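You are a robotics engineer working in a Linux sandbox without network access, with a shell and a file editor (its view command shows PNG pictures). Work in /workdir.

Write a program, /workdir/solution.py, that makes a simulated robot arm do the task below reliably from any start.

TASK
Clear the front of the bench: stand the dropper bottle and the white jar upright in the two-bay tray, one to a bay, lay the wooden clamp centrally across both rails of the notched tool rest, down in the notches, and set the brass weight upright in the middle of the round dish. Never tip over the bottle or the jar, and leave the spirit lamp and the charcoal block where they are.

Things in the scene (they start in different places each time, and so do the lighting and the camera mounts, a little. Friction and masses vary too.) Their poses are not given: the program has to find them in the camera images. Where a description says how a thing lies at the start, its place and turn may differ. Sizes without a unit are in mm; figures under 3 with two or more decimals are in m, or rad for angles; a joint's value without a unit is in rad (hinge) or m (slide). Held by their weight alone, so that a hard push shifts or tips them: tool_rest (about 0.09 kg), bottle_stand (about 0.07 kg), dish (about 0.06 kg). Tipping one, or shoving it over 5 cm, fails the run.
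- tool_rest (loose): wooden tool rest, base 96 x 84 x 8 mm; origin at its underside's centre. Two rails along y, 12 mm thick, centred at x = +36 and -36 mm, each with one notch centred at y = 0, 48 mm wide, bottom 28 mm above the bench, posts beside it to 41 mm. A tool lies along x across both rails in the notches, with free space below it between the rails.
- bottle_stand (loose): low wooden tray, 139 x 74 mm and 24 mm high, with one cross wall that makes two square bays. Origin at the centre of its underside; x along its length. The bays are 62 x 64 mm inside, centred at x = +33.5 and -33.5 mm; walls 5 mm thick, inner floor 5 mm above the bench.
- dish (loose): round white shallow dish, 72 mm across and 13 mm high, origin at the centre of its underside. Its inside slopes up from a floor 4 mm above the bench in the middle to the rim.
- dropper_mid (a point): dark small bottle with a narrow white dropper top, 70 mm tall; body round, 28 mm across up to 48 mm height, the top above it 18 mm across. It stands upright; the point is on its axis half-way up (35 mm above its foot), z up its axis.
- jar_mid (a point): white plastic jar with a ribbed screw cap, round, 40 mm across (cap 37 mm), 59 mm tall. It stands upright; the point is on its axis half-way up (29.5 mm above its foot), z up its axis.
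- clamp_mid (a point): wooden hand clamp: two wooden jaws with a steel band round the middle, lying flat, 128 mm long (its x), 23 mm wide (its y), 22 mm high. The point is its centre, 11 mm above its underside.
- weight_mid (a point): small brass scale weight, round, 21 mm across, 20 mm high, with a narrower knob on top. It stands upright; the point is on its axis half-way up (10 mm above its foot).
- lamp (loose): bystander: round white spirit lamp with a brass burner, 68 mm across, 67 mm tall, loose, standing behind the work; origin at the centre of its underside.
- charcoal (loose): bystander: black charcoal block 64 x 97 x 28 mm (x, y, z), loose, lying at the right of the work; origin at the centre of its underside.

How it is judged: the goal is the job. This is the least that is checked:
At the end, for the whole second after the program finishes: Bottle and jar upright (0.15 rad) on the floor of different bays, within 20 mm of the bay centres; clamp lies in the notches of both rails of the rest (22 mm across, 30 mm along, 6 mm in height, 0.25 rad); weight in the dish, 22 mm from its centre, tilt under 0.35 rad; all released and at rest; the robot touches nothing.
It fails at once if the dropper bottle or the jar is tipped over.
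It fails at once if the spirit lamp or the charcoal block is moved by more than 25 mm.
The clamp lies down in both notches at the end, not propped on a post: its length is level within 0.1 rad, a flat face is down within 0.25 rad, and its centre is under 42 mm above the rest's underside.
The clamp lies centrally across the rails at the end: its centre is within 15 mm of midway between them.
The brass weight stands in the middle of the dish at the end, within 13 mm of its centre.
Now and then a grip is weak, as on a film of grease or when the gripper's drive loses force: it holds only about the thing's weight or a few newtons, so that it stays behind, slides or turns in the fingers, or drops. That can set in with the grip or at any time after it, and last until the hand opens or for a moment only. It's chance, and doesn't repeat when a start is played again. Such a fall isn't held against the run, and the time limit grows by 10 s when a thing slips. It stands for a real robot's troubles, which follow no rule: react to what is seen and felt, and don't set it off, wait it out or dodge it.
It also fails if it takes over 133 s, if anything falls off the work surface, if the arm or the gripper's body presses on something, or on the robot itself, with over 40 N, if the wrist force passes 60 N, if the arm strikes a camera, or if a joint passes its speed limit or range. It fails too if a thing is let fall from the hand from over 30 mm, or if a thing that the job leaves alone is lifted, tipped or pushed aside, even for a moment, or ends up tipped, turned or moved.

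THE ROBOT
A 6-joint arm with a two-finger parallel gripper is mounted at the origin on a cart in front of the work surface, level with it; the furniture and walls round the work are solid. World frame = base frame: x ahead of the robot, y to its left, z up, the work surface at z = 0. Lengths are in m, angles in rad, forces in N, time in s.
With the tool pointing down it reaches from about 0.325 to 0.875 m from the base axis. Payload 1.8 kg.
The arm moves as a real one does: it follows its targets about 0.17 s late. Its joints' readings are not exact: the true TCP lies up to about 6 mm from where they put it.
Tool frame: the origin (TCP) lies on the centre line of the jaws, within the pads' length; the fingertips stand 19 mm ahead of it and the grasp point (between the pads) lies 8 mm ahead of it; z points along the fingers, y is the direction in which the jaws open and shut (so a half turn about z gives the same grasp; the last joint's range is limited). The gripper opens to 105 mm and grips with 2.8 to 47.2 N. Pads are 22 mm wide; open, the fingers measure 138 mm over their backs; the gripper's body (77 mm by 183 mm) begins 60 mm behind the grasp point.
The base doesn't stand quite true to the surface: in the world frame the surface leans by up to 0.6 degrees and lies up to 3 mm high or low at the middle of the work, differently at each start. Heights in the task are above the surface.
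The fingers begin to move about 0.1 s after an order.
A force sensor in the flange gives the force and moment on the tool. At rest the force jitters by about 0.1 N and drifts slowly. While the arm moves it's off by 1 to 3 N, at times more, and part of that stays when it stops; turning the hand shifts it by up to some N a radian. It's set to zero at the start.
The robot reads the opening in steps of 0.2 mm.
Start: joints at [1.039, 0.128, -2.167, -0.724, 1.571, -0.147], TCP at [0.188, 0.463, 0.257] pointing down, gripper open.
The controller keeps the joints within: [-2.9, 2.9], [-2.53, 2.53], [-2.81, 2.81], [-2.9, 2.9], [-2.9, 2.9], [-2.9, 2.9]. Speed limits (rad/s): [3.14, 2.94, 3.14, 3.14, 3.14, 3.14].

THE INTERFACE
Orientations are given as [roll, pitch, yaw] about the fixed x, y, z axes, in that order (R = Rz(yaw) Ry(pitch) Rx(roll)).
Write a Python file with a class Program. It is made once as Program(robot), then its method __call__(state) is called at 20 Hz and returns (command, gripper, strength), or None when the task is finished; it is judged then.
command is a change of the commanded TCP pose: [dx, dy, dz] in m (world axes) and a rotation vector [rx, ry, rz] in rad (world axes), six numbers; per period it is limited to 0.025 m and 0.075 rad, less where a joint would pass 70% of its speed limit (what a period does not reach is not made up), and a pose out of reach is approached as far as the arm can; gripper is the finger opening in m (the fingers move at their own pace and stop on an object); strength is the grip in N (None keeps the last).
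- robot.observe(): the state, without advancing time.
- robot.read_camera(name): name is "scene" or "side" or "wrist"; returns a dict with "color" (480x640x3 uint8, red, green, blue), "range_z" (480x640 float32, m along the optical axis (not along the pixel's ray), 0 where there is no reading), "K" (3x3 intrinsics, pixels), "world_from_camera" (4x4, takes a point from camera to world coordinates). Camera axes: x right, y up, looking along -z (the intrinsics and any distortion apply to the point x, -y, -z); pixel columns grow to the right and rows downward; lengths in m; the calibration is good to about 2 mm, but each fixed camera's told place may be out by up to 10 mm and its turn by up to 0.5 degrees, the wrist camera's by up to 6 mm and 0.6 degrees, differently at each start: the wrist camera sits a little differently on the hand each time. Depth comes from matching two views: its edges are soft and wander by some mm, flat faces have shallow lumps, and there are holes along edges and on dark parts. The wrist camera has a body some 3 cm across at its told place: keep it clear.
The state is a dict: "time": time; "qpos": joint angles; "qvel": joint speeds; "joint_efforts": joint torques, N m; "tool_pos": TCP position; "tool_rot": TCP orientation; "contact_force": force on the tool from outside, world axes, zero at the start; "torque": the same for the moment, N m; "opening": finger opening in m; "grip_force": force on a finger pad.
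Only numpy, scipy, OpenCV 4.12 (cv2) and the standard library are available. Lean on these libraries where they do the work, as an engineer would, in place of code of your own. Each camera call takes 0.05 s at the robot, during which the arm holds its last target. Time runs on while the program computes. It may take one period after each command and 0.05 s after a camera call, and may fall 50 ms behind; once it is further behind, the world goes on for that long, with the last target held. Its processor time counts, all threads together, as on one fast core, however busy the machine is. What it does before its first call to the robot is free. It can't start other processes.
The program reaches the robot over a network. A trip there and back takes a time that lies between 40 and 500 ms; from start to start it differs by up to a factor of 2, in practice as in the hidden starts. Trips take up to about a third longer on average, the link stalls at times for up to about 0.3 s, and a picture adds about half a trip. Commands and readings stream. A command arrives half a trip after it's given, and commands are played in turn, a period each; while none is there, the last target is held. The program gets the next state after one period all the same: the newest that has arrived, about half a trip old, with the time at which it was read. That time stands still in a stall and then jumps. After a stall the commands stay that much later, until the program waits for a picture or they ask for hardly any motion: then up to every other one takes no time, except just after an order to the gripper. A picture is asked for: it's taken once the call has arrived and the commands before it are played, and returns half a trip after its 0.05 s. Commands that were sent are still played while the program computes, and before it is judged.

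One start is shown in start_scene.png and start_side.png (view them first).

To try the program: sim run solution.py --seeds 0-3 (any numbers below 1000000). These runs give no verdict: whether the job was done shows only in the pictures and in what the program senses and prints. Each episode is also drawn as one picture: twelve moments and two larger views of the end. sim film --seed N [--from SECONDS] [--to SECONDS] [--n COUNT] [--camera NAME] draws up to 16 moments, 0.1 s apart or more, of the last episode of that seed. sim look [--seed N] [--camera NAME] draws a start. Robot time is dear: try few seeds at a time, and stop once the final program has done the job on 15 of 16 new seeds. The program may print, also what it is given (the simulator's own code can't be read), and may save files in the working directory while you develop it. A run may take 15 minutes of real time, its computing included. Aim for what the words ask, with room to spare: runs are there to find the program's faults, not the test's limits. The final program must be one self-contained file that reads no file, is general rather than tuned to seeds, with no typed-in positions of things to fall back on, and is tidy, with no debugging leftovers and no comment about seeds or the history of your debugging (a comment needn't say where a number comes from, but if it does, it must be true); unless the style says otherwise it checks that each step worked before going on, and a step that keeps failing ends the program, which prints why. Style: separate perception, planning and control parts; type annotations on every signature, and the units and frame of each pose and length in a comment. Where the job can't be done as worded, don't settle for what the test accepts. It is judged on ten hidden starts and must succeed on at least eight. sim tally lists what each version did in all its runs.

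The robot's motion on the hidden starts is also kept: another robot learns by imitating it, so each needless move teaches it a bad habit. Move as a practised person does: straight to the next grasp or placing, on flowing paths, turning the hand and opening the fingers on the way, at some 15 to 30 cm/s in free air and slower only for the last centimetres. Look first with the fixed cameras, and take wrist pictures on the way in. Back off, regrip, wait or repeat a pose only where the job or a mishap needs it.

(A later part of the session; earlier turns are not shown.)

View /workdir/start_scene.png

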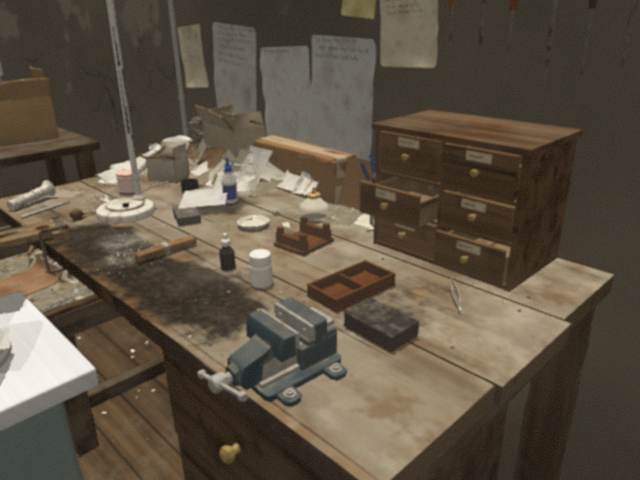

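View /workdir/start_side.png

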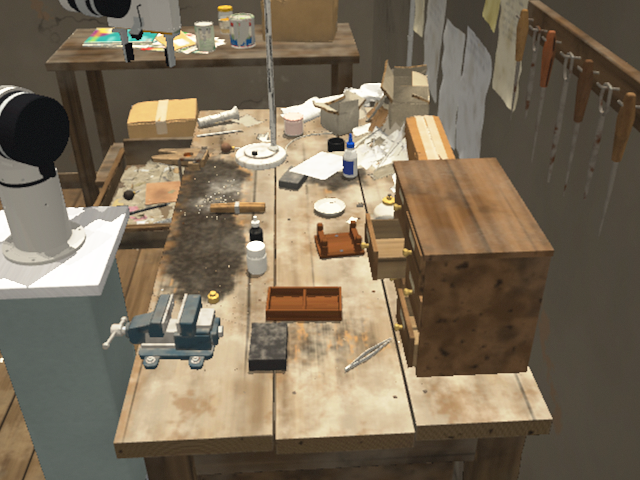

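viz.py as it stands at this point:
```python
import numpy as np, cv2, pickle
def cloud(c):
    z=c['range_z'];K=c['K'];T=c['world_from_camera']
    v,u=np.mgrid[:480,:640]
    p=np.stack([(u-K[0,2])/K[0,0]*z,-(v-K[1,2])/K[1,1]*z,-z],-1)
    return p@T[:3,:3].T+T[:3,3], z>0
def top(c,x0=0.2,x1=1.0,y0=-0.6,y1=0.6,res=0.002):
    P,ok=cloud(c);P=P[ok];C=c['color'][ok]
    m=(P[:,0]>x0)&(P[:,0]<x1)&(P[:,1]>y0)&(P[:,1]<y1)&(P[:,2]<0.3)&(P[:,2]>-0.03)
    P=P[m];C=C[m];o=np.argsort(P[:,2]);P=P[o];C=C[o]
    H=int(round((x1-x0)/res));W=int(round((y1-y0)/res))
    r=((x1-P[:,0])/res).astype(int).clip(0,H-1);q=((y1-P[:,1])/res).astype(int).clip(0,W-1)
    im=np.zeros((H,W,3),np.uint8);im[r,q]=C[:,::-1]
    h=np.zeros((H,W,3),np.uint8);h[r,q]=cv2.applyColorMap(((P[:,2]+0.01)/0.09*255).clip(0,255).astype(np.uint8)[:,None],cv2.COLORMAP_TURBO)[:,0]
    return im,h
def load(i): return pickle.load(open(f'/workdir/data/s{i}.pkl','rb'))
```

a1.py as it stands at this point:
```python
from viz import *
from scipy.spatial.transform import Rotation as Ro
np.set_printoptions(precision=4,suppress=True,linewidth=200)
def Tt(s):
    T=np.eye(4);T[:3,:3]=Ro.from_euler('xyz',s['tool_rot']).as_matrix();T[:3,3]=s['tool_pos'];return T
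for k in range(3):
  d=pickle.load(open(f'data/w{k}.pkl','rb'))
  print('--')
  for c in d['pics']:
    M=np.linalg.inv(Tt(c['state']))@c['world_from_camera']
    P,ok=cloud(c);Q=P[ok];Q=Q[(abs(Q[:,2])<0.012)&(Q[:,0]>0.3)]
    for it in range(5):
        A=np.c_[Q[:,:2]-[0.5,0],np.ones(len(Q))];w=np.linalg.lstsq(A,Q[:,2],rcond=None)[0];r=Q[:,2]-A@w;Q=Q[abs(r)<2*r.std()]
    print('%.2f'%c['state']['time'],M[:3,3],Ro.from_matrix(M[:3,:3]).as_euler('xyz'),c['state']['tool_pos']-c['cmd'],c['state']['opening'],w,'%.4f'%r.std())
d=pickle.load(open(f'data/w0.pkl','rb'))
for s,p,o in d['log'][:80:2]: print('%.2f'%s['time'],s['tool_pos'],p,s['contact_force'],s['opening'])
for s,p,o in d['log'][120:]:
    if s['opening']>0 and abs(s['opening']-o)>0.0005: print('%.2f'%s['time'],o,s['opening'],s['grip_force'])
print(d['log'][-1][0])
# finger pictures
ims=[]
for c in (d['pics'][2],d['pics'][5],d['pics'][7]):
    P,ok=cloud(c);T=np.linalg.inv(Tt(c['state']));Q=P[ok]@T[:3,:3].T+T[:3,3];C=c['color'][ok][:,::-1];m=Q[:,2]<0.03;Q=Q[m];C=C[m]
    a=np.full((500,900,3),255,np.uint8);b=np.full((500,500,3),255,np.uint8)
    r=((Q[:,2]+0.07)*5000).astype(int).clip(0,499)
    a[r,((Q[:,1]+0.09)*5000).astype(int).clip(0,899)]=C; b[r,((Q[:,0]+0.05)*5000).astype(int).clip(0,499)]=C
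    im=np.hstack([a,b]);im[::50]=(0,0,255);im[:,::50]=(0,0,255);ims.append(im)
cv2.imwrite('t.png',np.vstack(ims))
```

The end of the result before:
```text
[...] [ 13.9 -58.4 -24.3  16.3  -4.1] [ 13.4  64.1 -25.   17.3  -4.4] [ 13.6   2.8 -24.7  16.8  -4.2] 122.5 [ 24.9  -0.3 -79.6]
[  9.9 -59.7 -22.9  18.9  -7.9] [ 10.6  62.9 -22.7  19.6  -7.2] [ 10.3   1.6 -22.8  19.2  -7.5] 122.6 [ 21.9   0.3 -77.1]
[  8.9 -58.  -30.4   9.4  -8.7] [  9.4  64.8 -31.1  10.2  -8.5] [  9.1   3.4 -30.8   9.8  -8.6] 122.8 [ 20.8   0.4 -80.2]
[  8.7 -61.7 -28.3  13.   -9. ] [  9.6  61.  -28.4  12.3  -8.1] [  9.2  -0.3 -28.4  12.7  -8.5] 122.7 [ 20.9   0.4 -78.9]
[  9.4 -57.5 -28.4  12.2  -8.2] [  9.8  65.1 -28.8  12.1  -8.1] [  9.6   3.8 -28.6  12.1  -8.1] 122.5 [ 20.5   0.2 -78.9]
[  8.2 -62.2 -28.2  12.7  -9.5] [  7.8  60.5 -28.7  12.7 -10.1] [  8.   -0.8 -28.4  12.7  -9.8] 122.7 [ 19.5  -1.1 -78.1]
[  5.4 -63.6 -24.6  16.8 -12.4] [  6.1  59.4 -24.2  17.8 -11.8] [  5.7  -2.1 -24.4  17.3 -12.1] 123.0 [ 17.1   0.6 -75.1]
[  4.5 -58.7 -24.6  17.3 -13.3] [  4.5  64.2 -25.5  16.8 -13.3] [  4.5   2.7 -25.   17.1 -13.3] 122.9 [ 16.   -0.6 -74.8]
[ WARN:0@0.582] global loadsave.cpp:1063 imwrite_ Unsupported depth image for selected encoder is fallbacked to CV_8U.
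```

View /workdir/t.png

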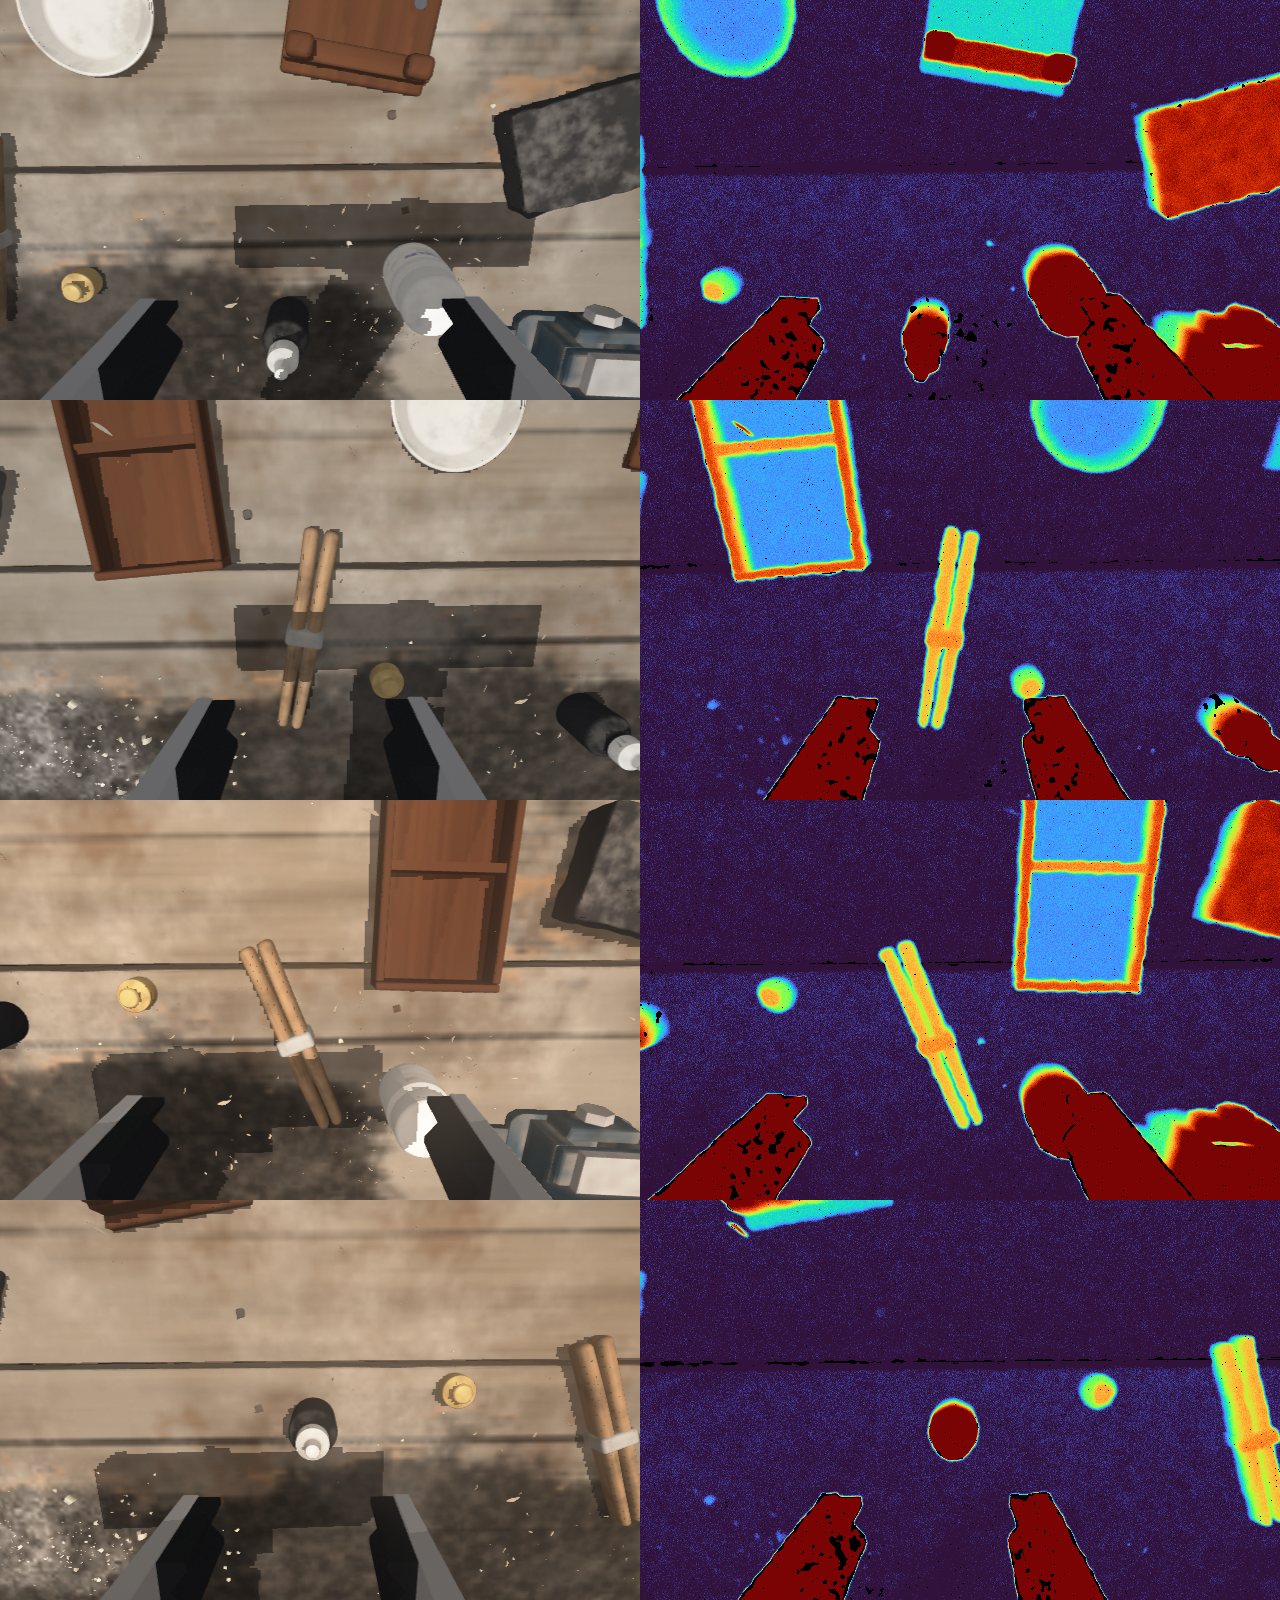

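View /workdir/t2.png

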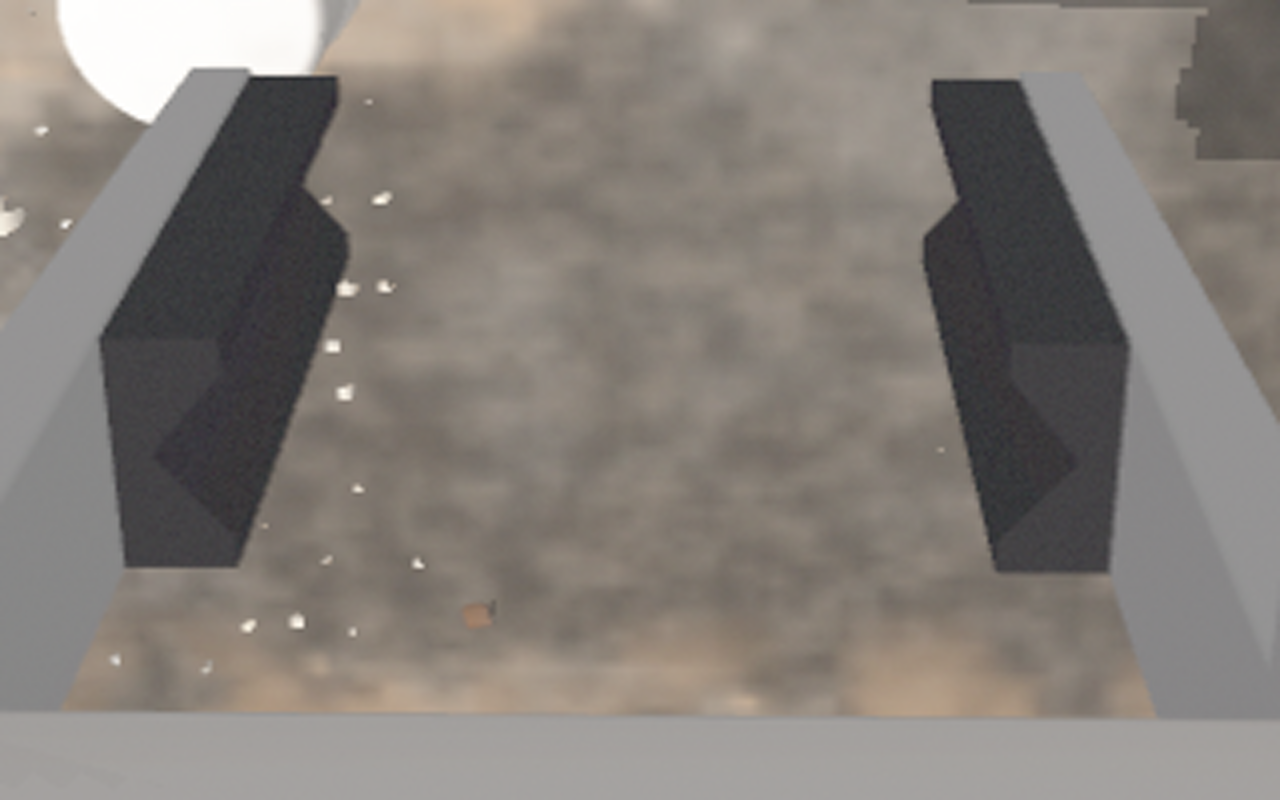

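```bash
cd /workdir; cat > a3.py <<'E'
from viz import *
import sys
def prep(c):
    P,ok=cloud(c);reg=ok&(P[...,0]>0.3)&(P[...,0]<0.76)&(P[...,1]>-0.36)&(P[...,1]<0.26)
    Q=P[reg&(abs(P[...,2])<0.03)]
    for it in range(6):
        A=np.c_[Q[:,:2],np.ones(len(Q))];w=np.linalg.lstsq(A,Q[:,2],rcond=None)[0];r=Q[:,2]-A@w;Q=Q[abs(r)<2*r.std()]
    h=P[...,2]-P[...,:2]@w[:2]-w[2]
    L=np.log(c['color'].astype(np.float32)+4);B=L[reg&(abs(h)<0.003)];B=B[B.mean(1)>np.median(B.mean(1))];ref=np.median(B,0);L-=ref
    return P,h,L,reg,np.exp(ref)
rows=[]
for i in (0,2,8,10,11):
  for n,sl in(('side',np.s_[150:350,170:400]),('scene',np.s_[170:370,170:400])):
    c=load(i)[n];P,h,L,reg,ref=prep(c);print(i,n,ref)
    cm=lambda v,a,b:cv2.applyColorMap(((v-a)/(b-a)*255).clip(0,255).astype(np.uint8),cv2.COLORMAP_TURBO)
    rows.append(np.hstack([x[sl] for x in (c['color'][...,::-1],cm(h,-0.005,0.06),cm(L[...,0]-L[...,1],-0.2,0.6),cm(L[...,1]-L[...,2],-0.3,0.7),cm(L.mean(-1),-1.6,0.6))]))
cv2.imwrite('t.png',cv2.resize(np.vstack(rows[0::2]),None,fx=1.6,fy=1.6));cv2.imwrite('t2.png',cv2.resize(np.vstack(rows[1::2]),None,fx=1.6,fy=1.6))
E
python3 a3.py
```

View /workdir/t.png

View /workdir/t2.png

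```text
0 side [198.00002 180.99995 153.99998]
0 scene [150.99995 136.      114.00001]
2 side [226.00002 207.      173.99998]
2 scene [149.       132.00002  110.000015]
8 side [231.99998 213.99998 180.00002]
8 scene [177.00002 157.99998 132.99997]
10 side [198.00002 174.99998 139.99998]
10 scene [145.      127.00003 101.99999]
11 side [198.00002 178.00003 150.     ]
11 scene [132.99997  117.00002   98.000015]
```

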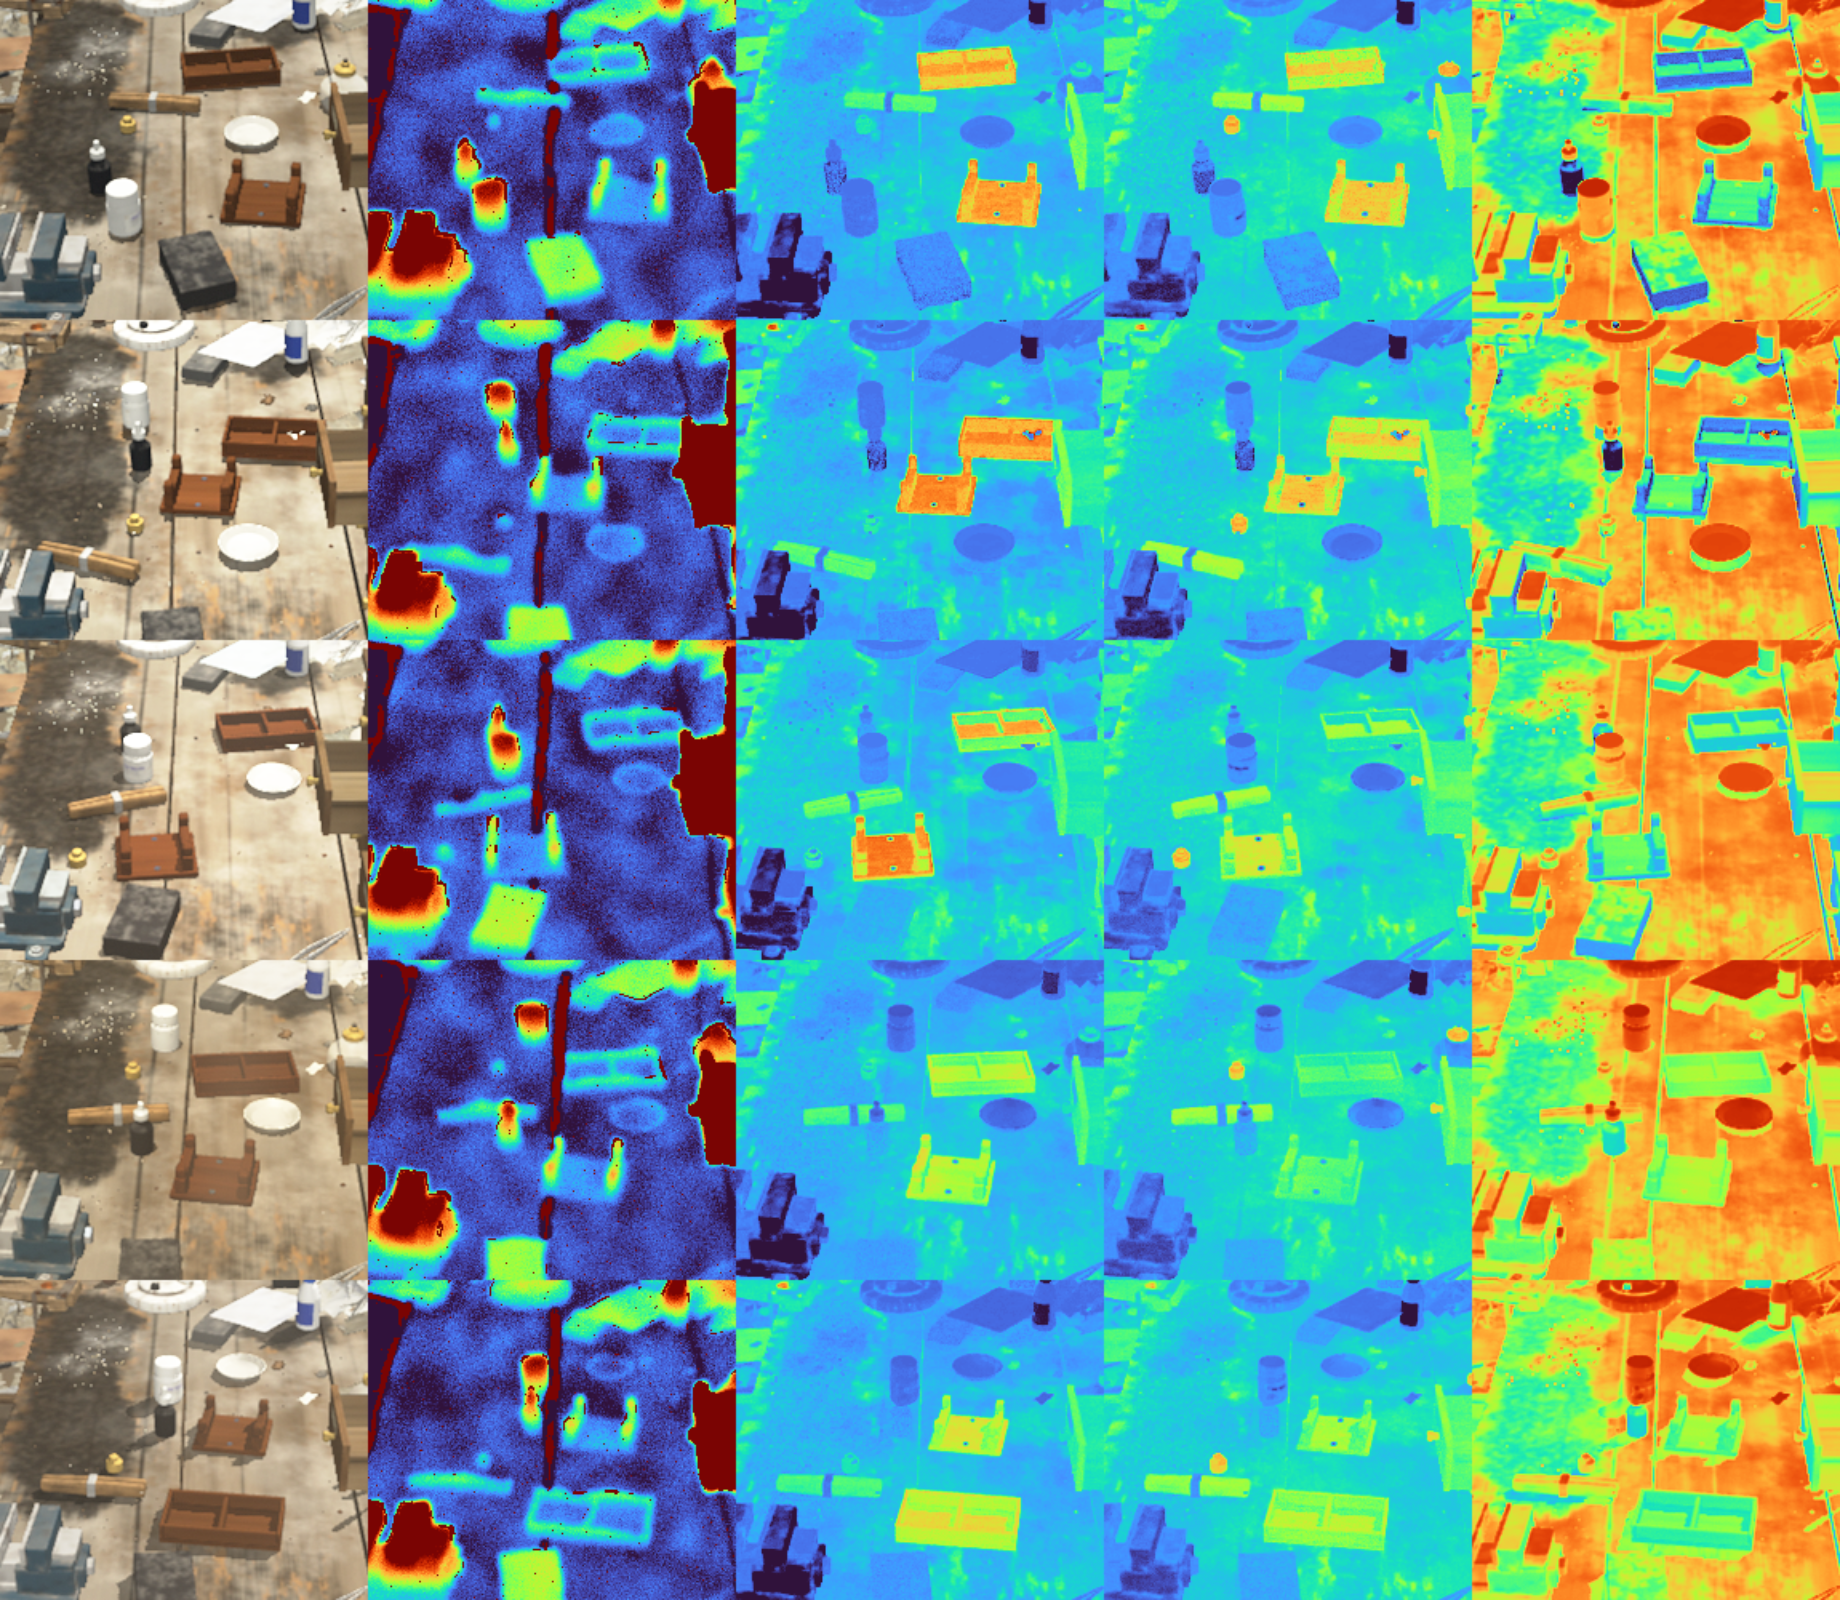

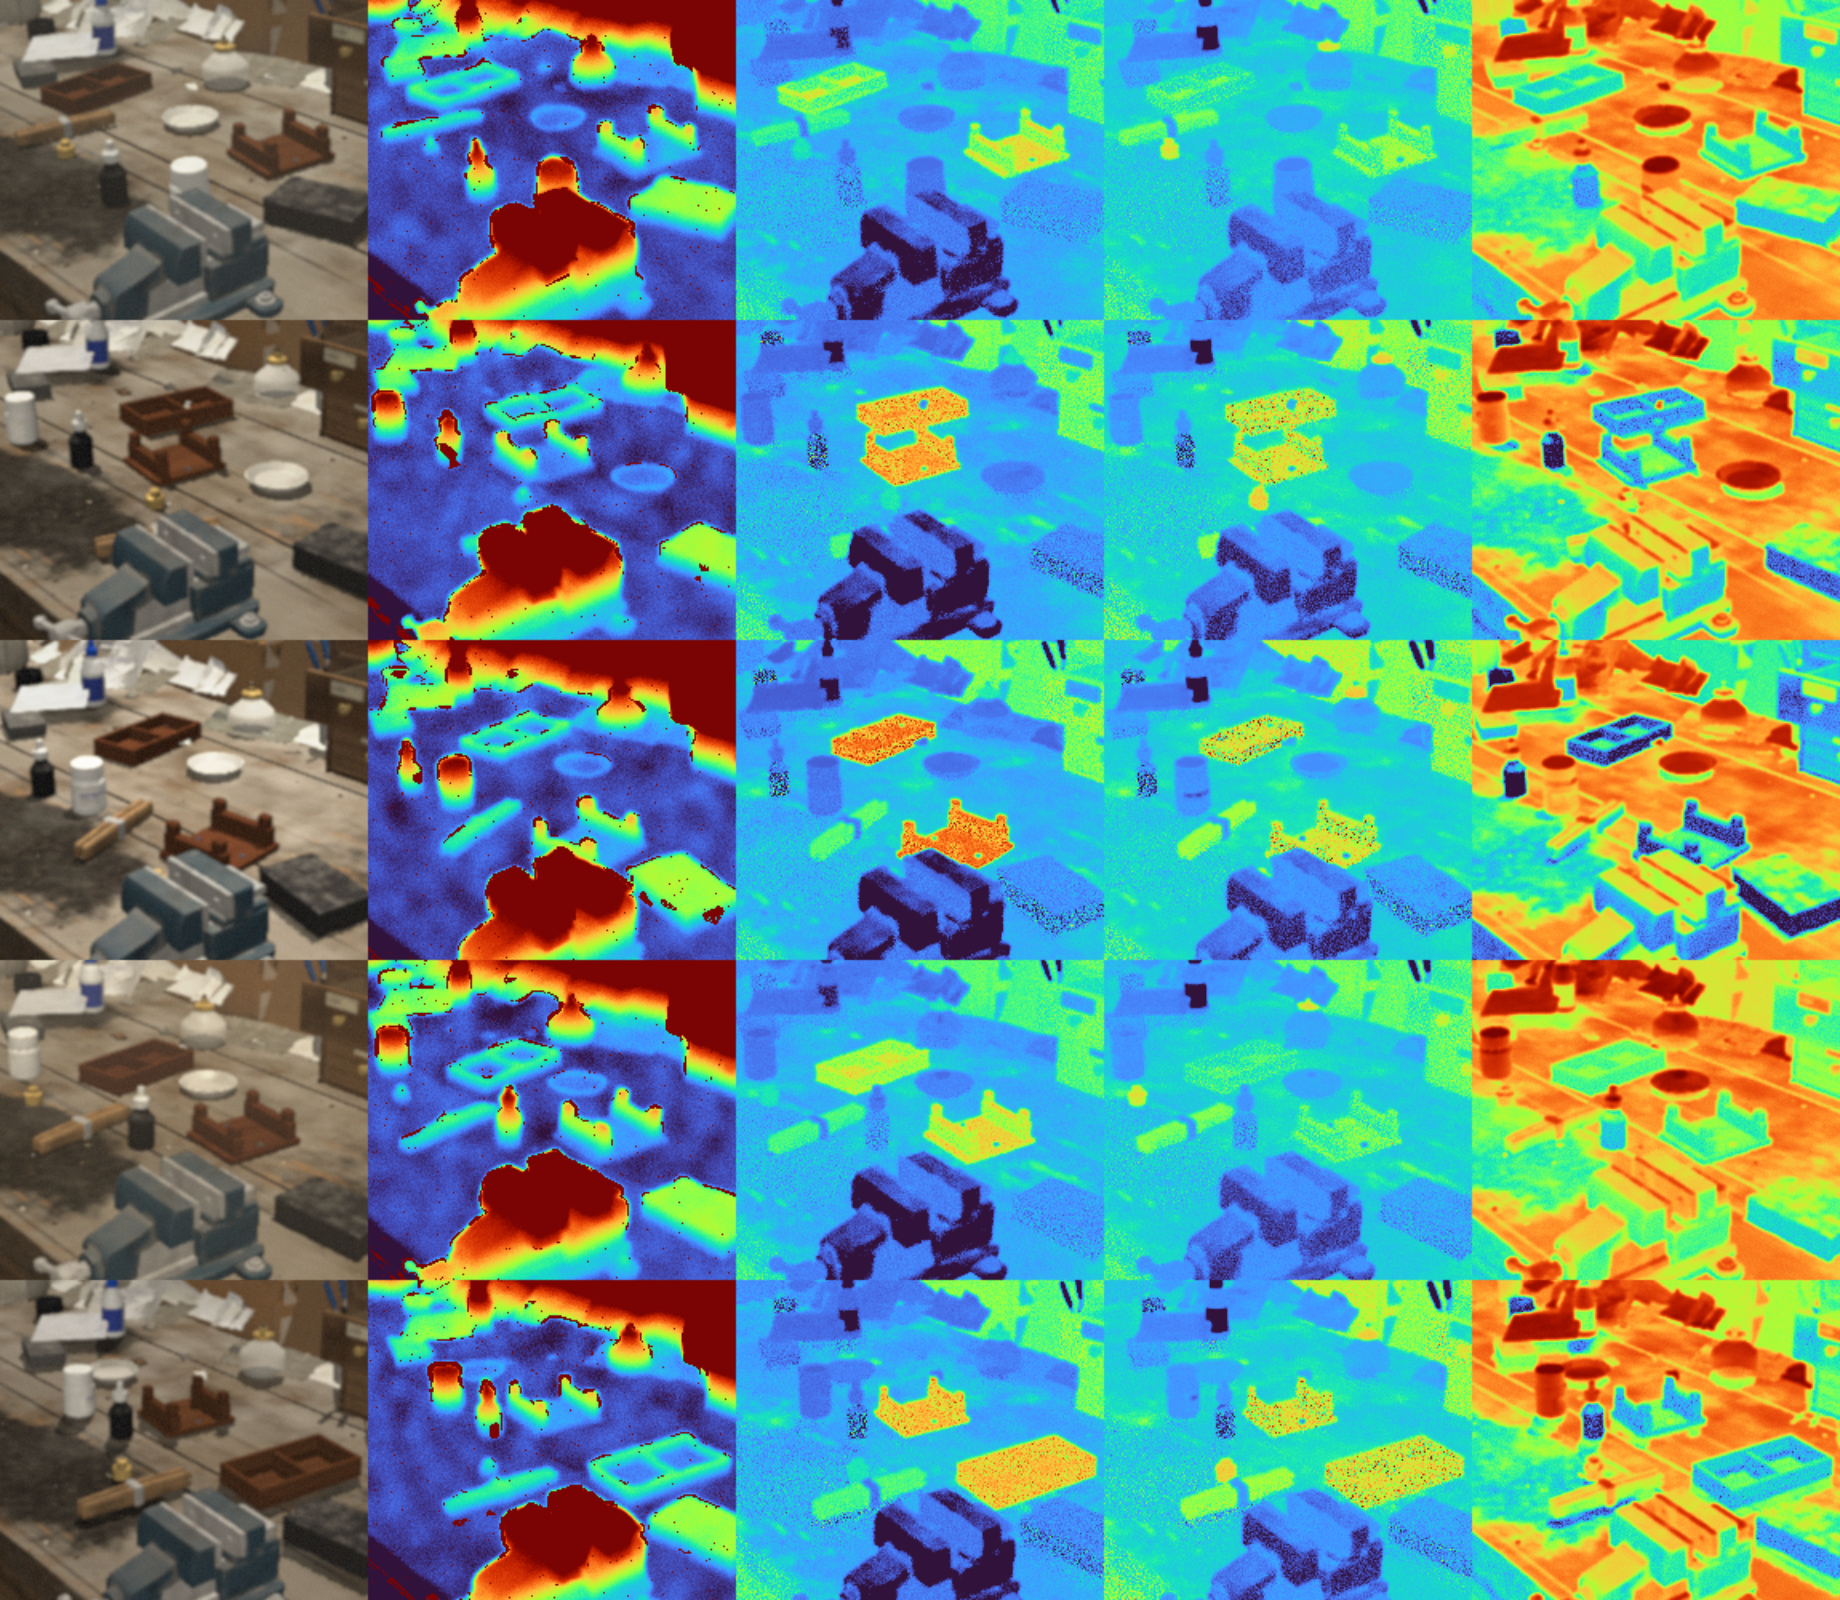

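```bash
cd /workdir; cat > a4.py <<'E'
from viz import *
from scipy.spatial.transform import Rotation as Ro
from scipy import ndimage as ni
np.set_printoptions(precision=1,suppress=True,linewidth=200)
def Tt(s):
    T=np.eye(4);T[:3,:3]=Ro.from_euler('xyz',s['tool_rot']).as_matrix();T[:3,3]=s['tool_pos'];return T
def lev(c):
    P,ok=cloud(c);Q=P[ok];Q=Q[(abs(Q[:,2])<0.012)&(Q[:,0]>0.3)]
    for it in range(5):
        A=np.c_[Q[:,:2],np.ones(len(Q))];w=np.linalg.lstsq(A,Q[:,2],rcond=None)[0];r=Q[:,2]-A@w;Q=Q[abs(r)<2*r.std()]
    P[...,2]-=P[...,:2]@w[:2]+w[2];return P,ok
D=[pickle.load(open(f'data/w{k}.pkl','rb')) for k in range(3)]
def plot(Q,lim=0.05):
    im=np.full((800,500,3),255,np.uint8);im[::50]=(200,200,255);im[:,::50]=(200,200,255)
    im[(799-Q[:,1]*1e4-49).astype(int).clip(0,799),(Q[:,0]*1e4).astype(int).clip(0,499)]=0;return im
ims=[]
for k,j,(u,v),R,hmin in((0,5,(197,280),.03,.055),(2,5,(312,240),.025,.052),(0,4,(310,240),.02,.016),(0,3,(410,100),.045,.009)):
    P,ok=lev(D[k]['pics'][j]);
    if k==0 and j==5: P,ok=lev(D[0]['pics'][2]);u,v=278,285
    c=P[v,u,:2];Q=P[ok&(P[...,2]<0.08)]
    for it in range(3):
        S=Q[np.hypot(*(Q[:,:2]-c).T)<R];T=S[S[:,2]>hmin];c=np.array(cv2.minEnclosingCircle((T[:,:2]*1000).astype(np.float32))[0])/1000
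    ims.append(plot(np.c_[np.hypot(*(S[:,:2]-c).T),S[:,2]]))
a=np.hstack(ims);ims=[]
for k,j,(u,v),R,hmin in((0,4,(200,105),.075,.005),(2,4,(295,240),.07,.012),(0,6,(390,130),.083,.015)):
    P,ok=lev(D[k]['pics'][j]);c=P[v,u,:2];Q=P[ok&(P[...,2]<0.05)];S=Q[np.hypot(*(Q[:,:2]-c).T)<R];T=S[S[:,2]>hmin]
    if j==4 and k==2: T=T[T[:,2]<0.026];T=T[abs((T[:,:2]-c)@[-0.36,0.93])<0.02]
    c,wh,an=cv2.minAreaRect((T[:,:2]*1000).astype(np.float32));print(c,wh,an);an=np.radians(an)
    L=(S[:,:2]-np.array(c)/1000)@np.array([[np.cos(an),-np.sin(an)],[np.sin(an),np.cos(an)]])
    im=np.zeros((800,666,3),np.uint8);o=np.argsort(S[:,2]);col=cv2.applyColorMap((S[o,2]/0.045*255).clip(0,255).astype(np.uint8)[:,None],cv2.COLORMAP_TURBO)[:,0]
    if wh[0]<wh[1]: L=L[:,::-1]
    im[(400-L[o,0]*5000).astype(int).clip(0,799),(350+L[o,1]*5000).astype(int).clip(0,665)]=col;im=cv2.dilate(im,np.ones((3,3)));im[::50]=90;im[:,::50]=90;ims.append(im)
cv2.imwrite('t.png',np.vstack([a[:,:1998],np.hstack(ims)]))
# moving vs still
for d in D:
    o=[]
    for j in (1,2):
        P,ok=lev(d['pics'][j]);m=ok&(P[...,2]>0.035)&(P[...,2]<0.045)&(P[...,0]>0.5)&(abs(P[...,1])<0.2)&(P[...,0]<0.66);
        if m.sum():o.append(P[m].mean(0)*1000)
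    print(o)
# pad geometry from colour
for k in range(3):
    d=D[k];c=d['pics'][5];M=np.linalg.inv(Tt(d['pics'][0]['state']))@d['pics'][0]['world_from_camera'];K=c['K']
    cc=dict(c,world_from_camera=M);P,ok=cloud(cc);P*=1000;g=c['color'].mean(-1)
    pad=ok&(P[...,2]<25)&(P[...,1]>0)&(g<35);F=P[pad]
    xf=np.median(F[(F[:,2]>-20)&(F[:,2]<5)&(F[:,0]>np.percentile(F[:,0],80)-2),0]);zt=np.median(F[(F[:,2]<-20)&(F[:,0]<xf-3),2])
    lab,n=ni.label(g<35);l=np.bincount(lab[pad]).argmax();vv,uu=np.nonzero(lab==l)
    def ray(u,v): return M[:3,:3]@[(u-K[0,2])/K[0,0],-(v-K[1,2])/K[1,1],-1]
    o=M[:3,3]*1000;r=ray(400,vv.min()-.5);tip=o+r*(xf-o[0])/r[0];r=ray(400,vv.max()+.5);back=o+r*(zt-o[2])/r[2]
    print(xf,zt,tip,back,vv.min(),vv.max())
print(repr(M))
E
python3 a4.py
```

View /workdir/t.png

```text
(527.8170776367188, -97.90988159179688) (97.4352798461914, 99.83747100830078) 81.56937408447266
(447.3486328125, -160.79586791992188) (129.8963165283203, 24.88878059387207) 22.843332290649414
(635.606689453125, 13.288284301757812) (77.59912872314453, 131.44093322753906) 80.84225463867188
[array([ 557. , -104.5,   40.2]), array([ 557.3, -103.6,   40.3])]
[array([ 560. , -164.4,   40.3]), array([ 597.8, -169.8,   40.2])]
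[array([588.9, 101.9,  40.8]), array([603.4, 113.5,  40.8])]
4.67018442661317 -26.570106770567108 [ 4.7 39.3 17.9] [-16.7  32.5 -26.6] 300 423
6.382061390183408 -29.084346304672785 [ 6.4 38.7 15.3] [-26.9  32.6 -29.1] 299 455
7.01874549166414 -28.13778974198136 [ 7.  38.9 16.7] [-14.2  32.  -28.1] 296 420
array([[ 0. ,  1. ,  0.3,  0.1],
       [ 1. , -0. ,  0. ,  0. ],
       [ 0. ,  0.3, -1. , -0.1],
       [ 0. ,  0. ,  0. ,  1. ]])
```

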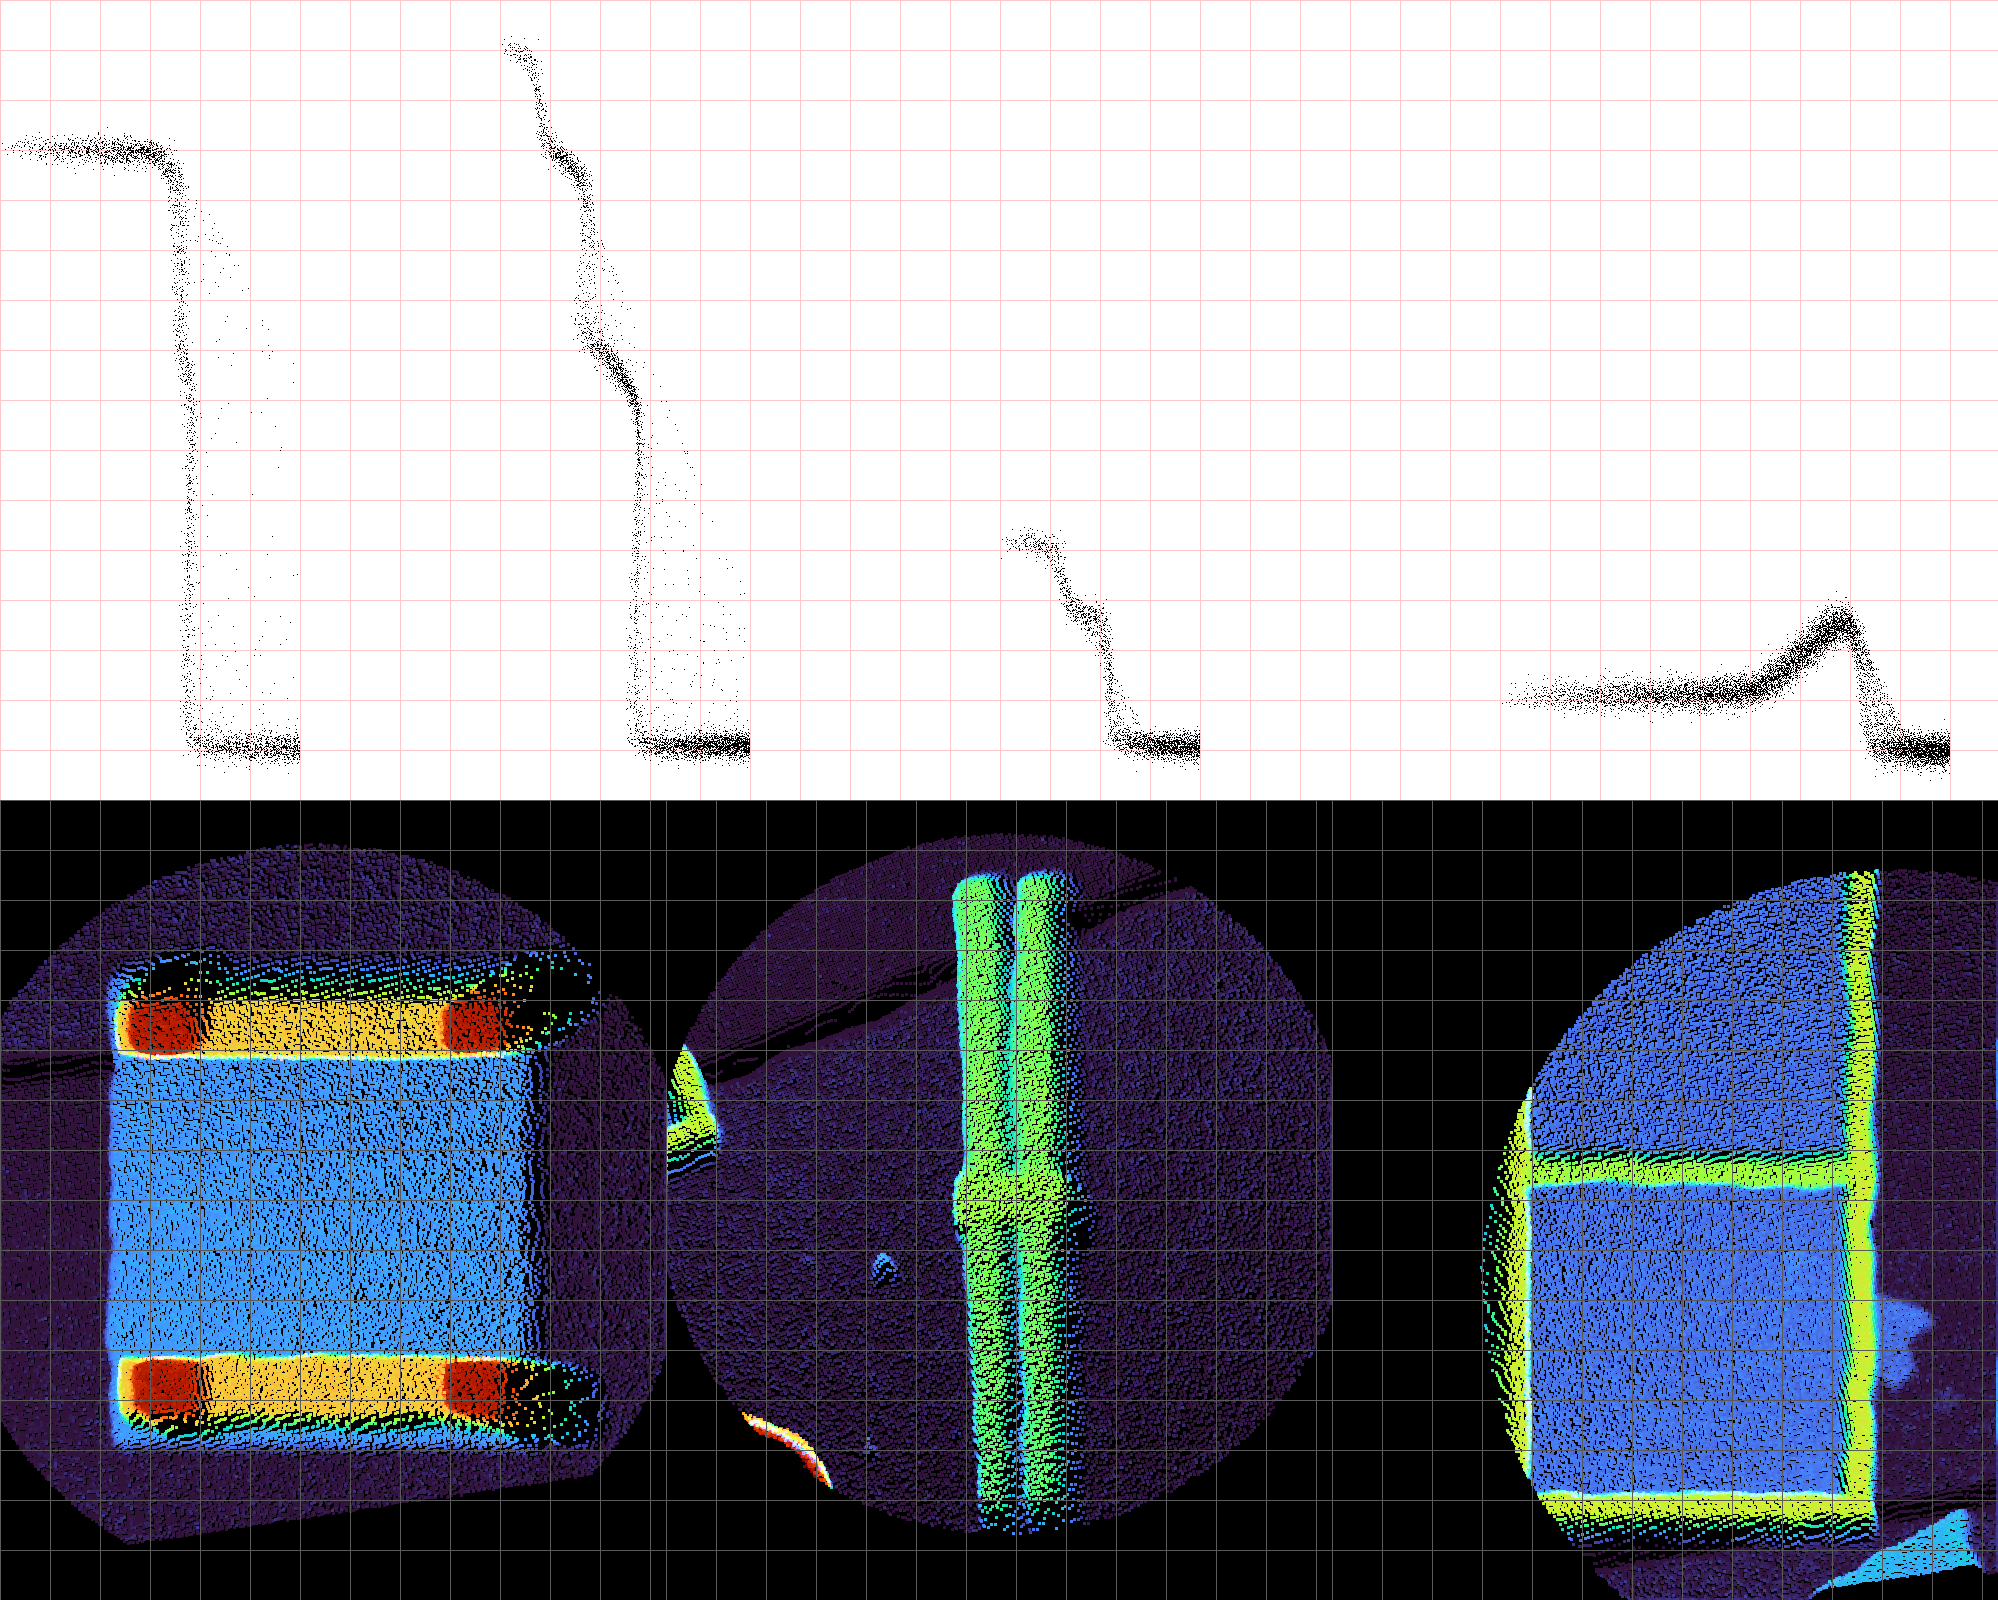

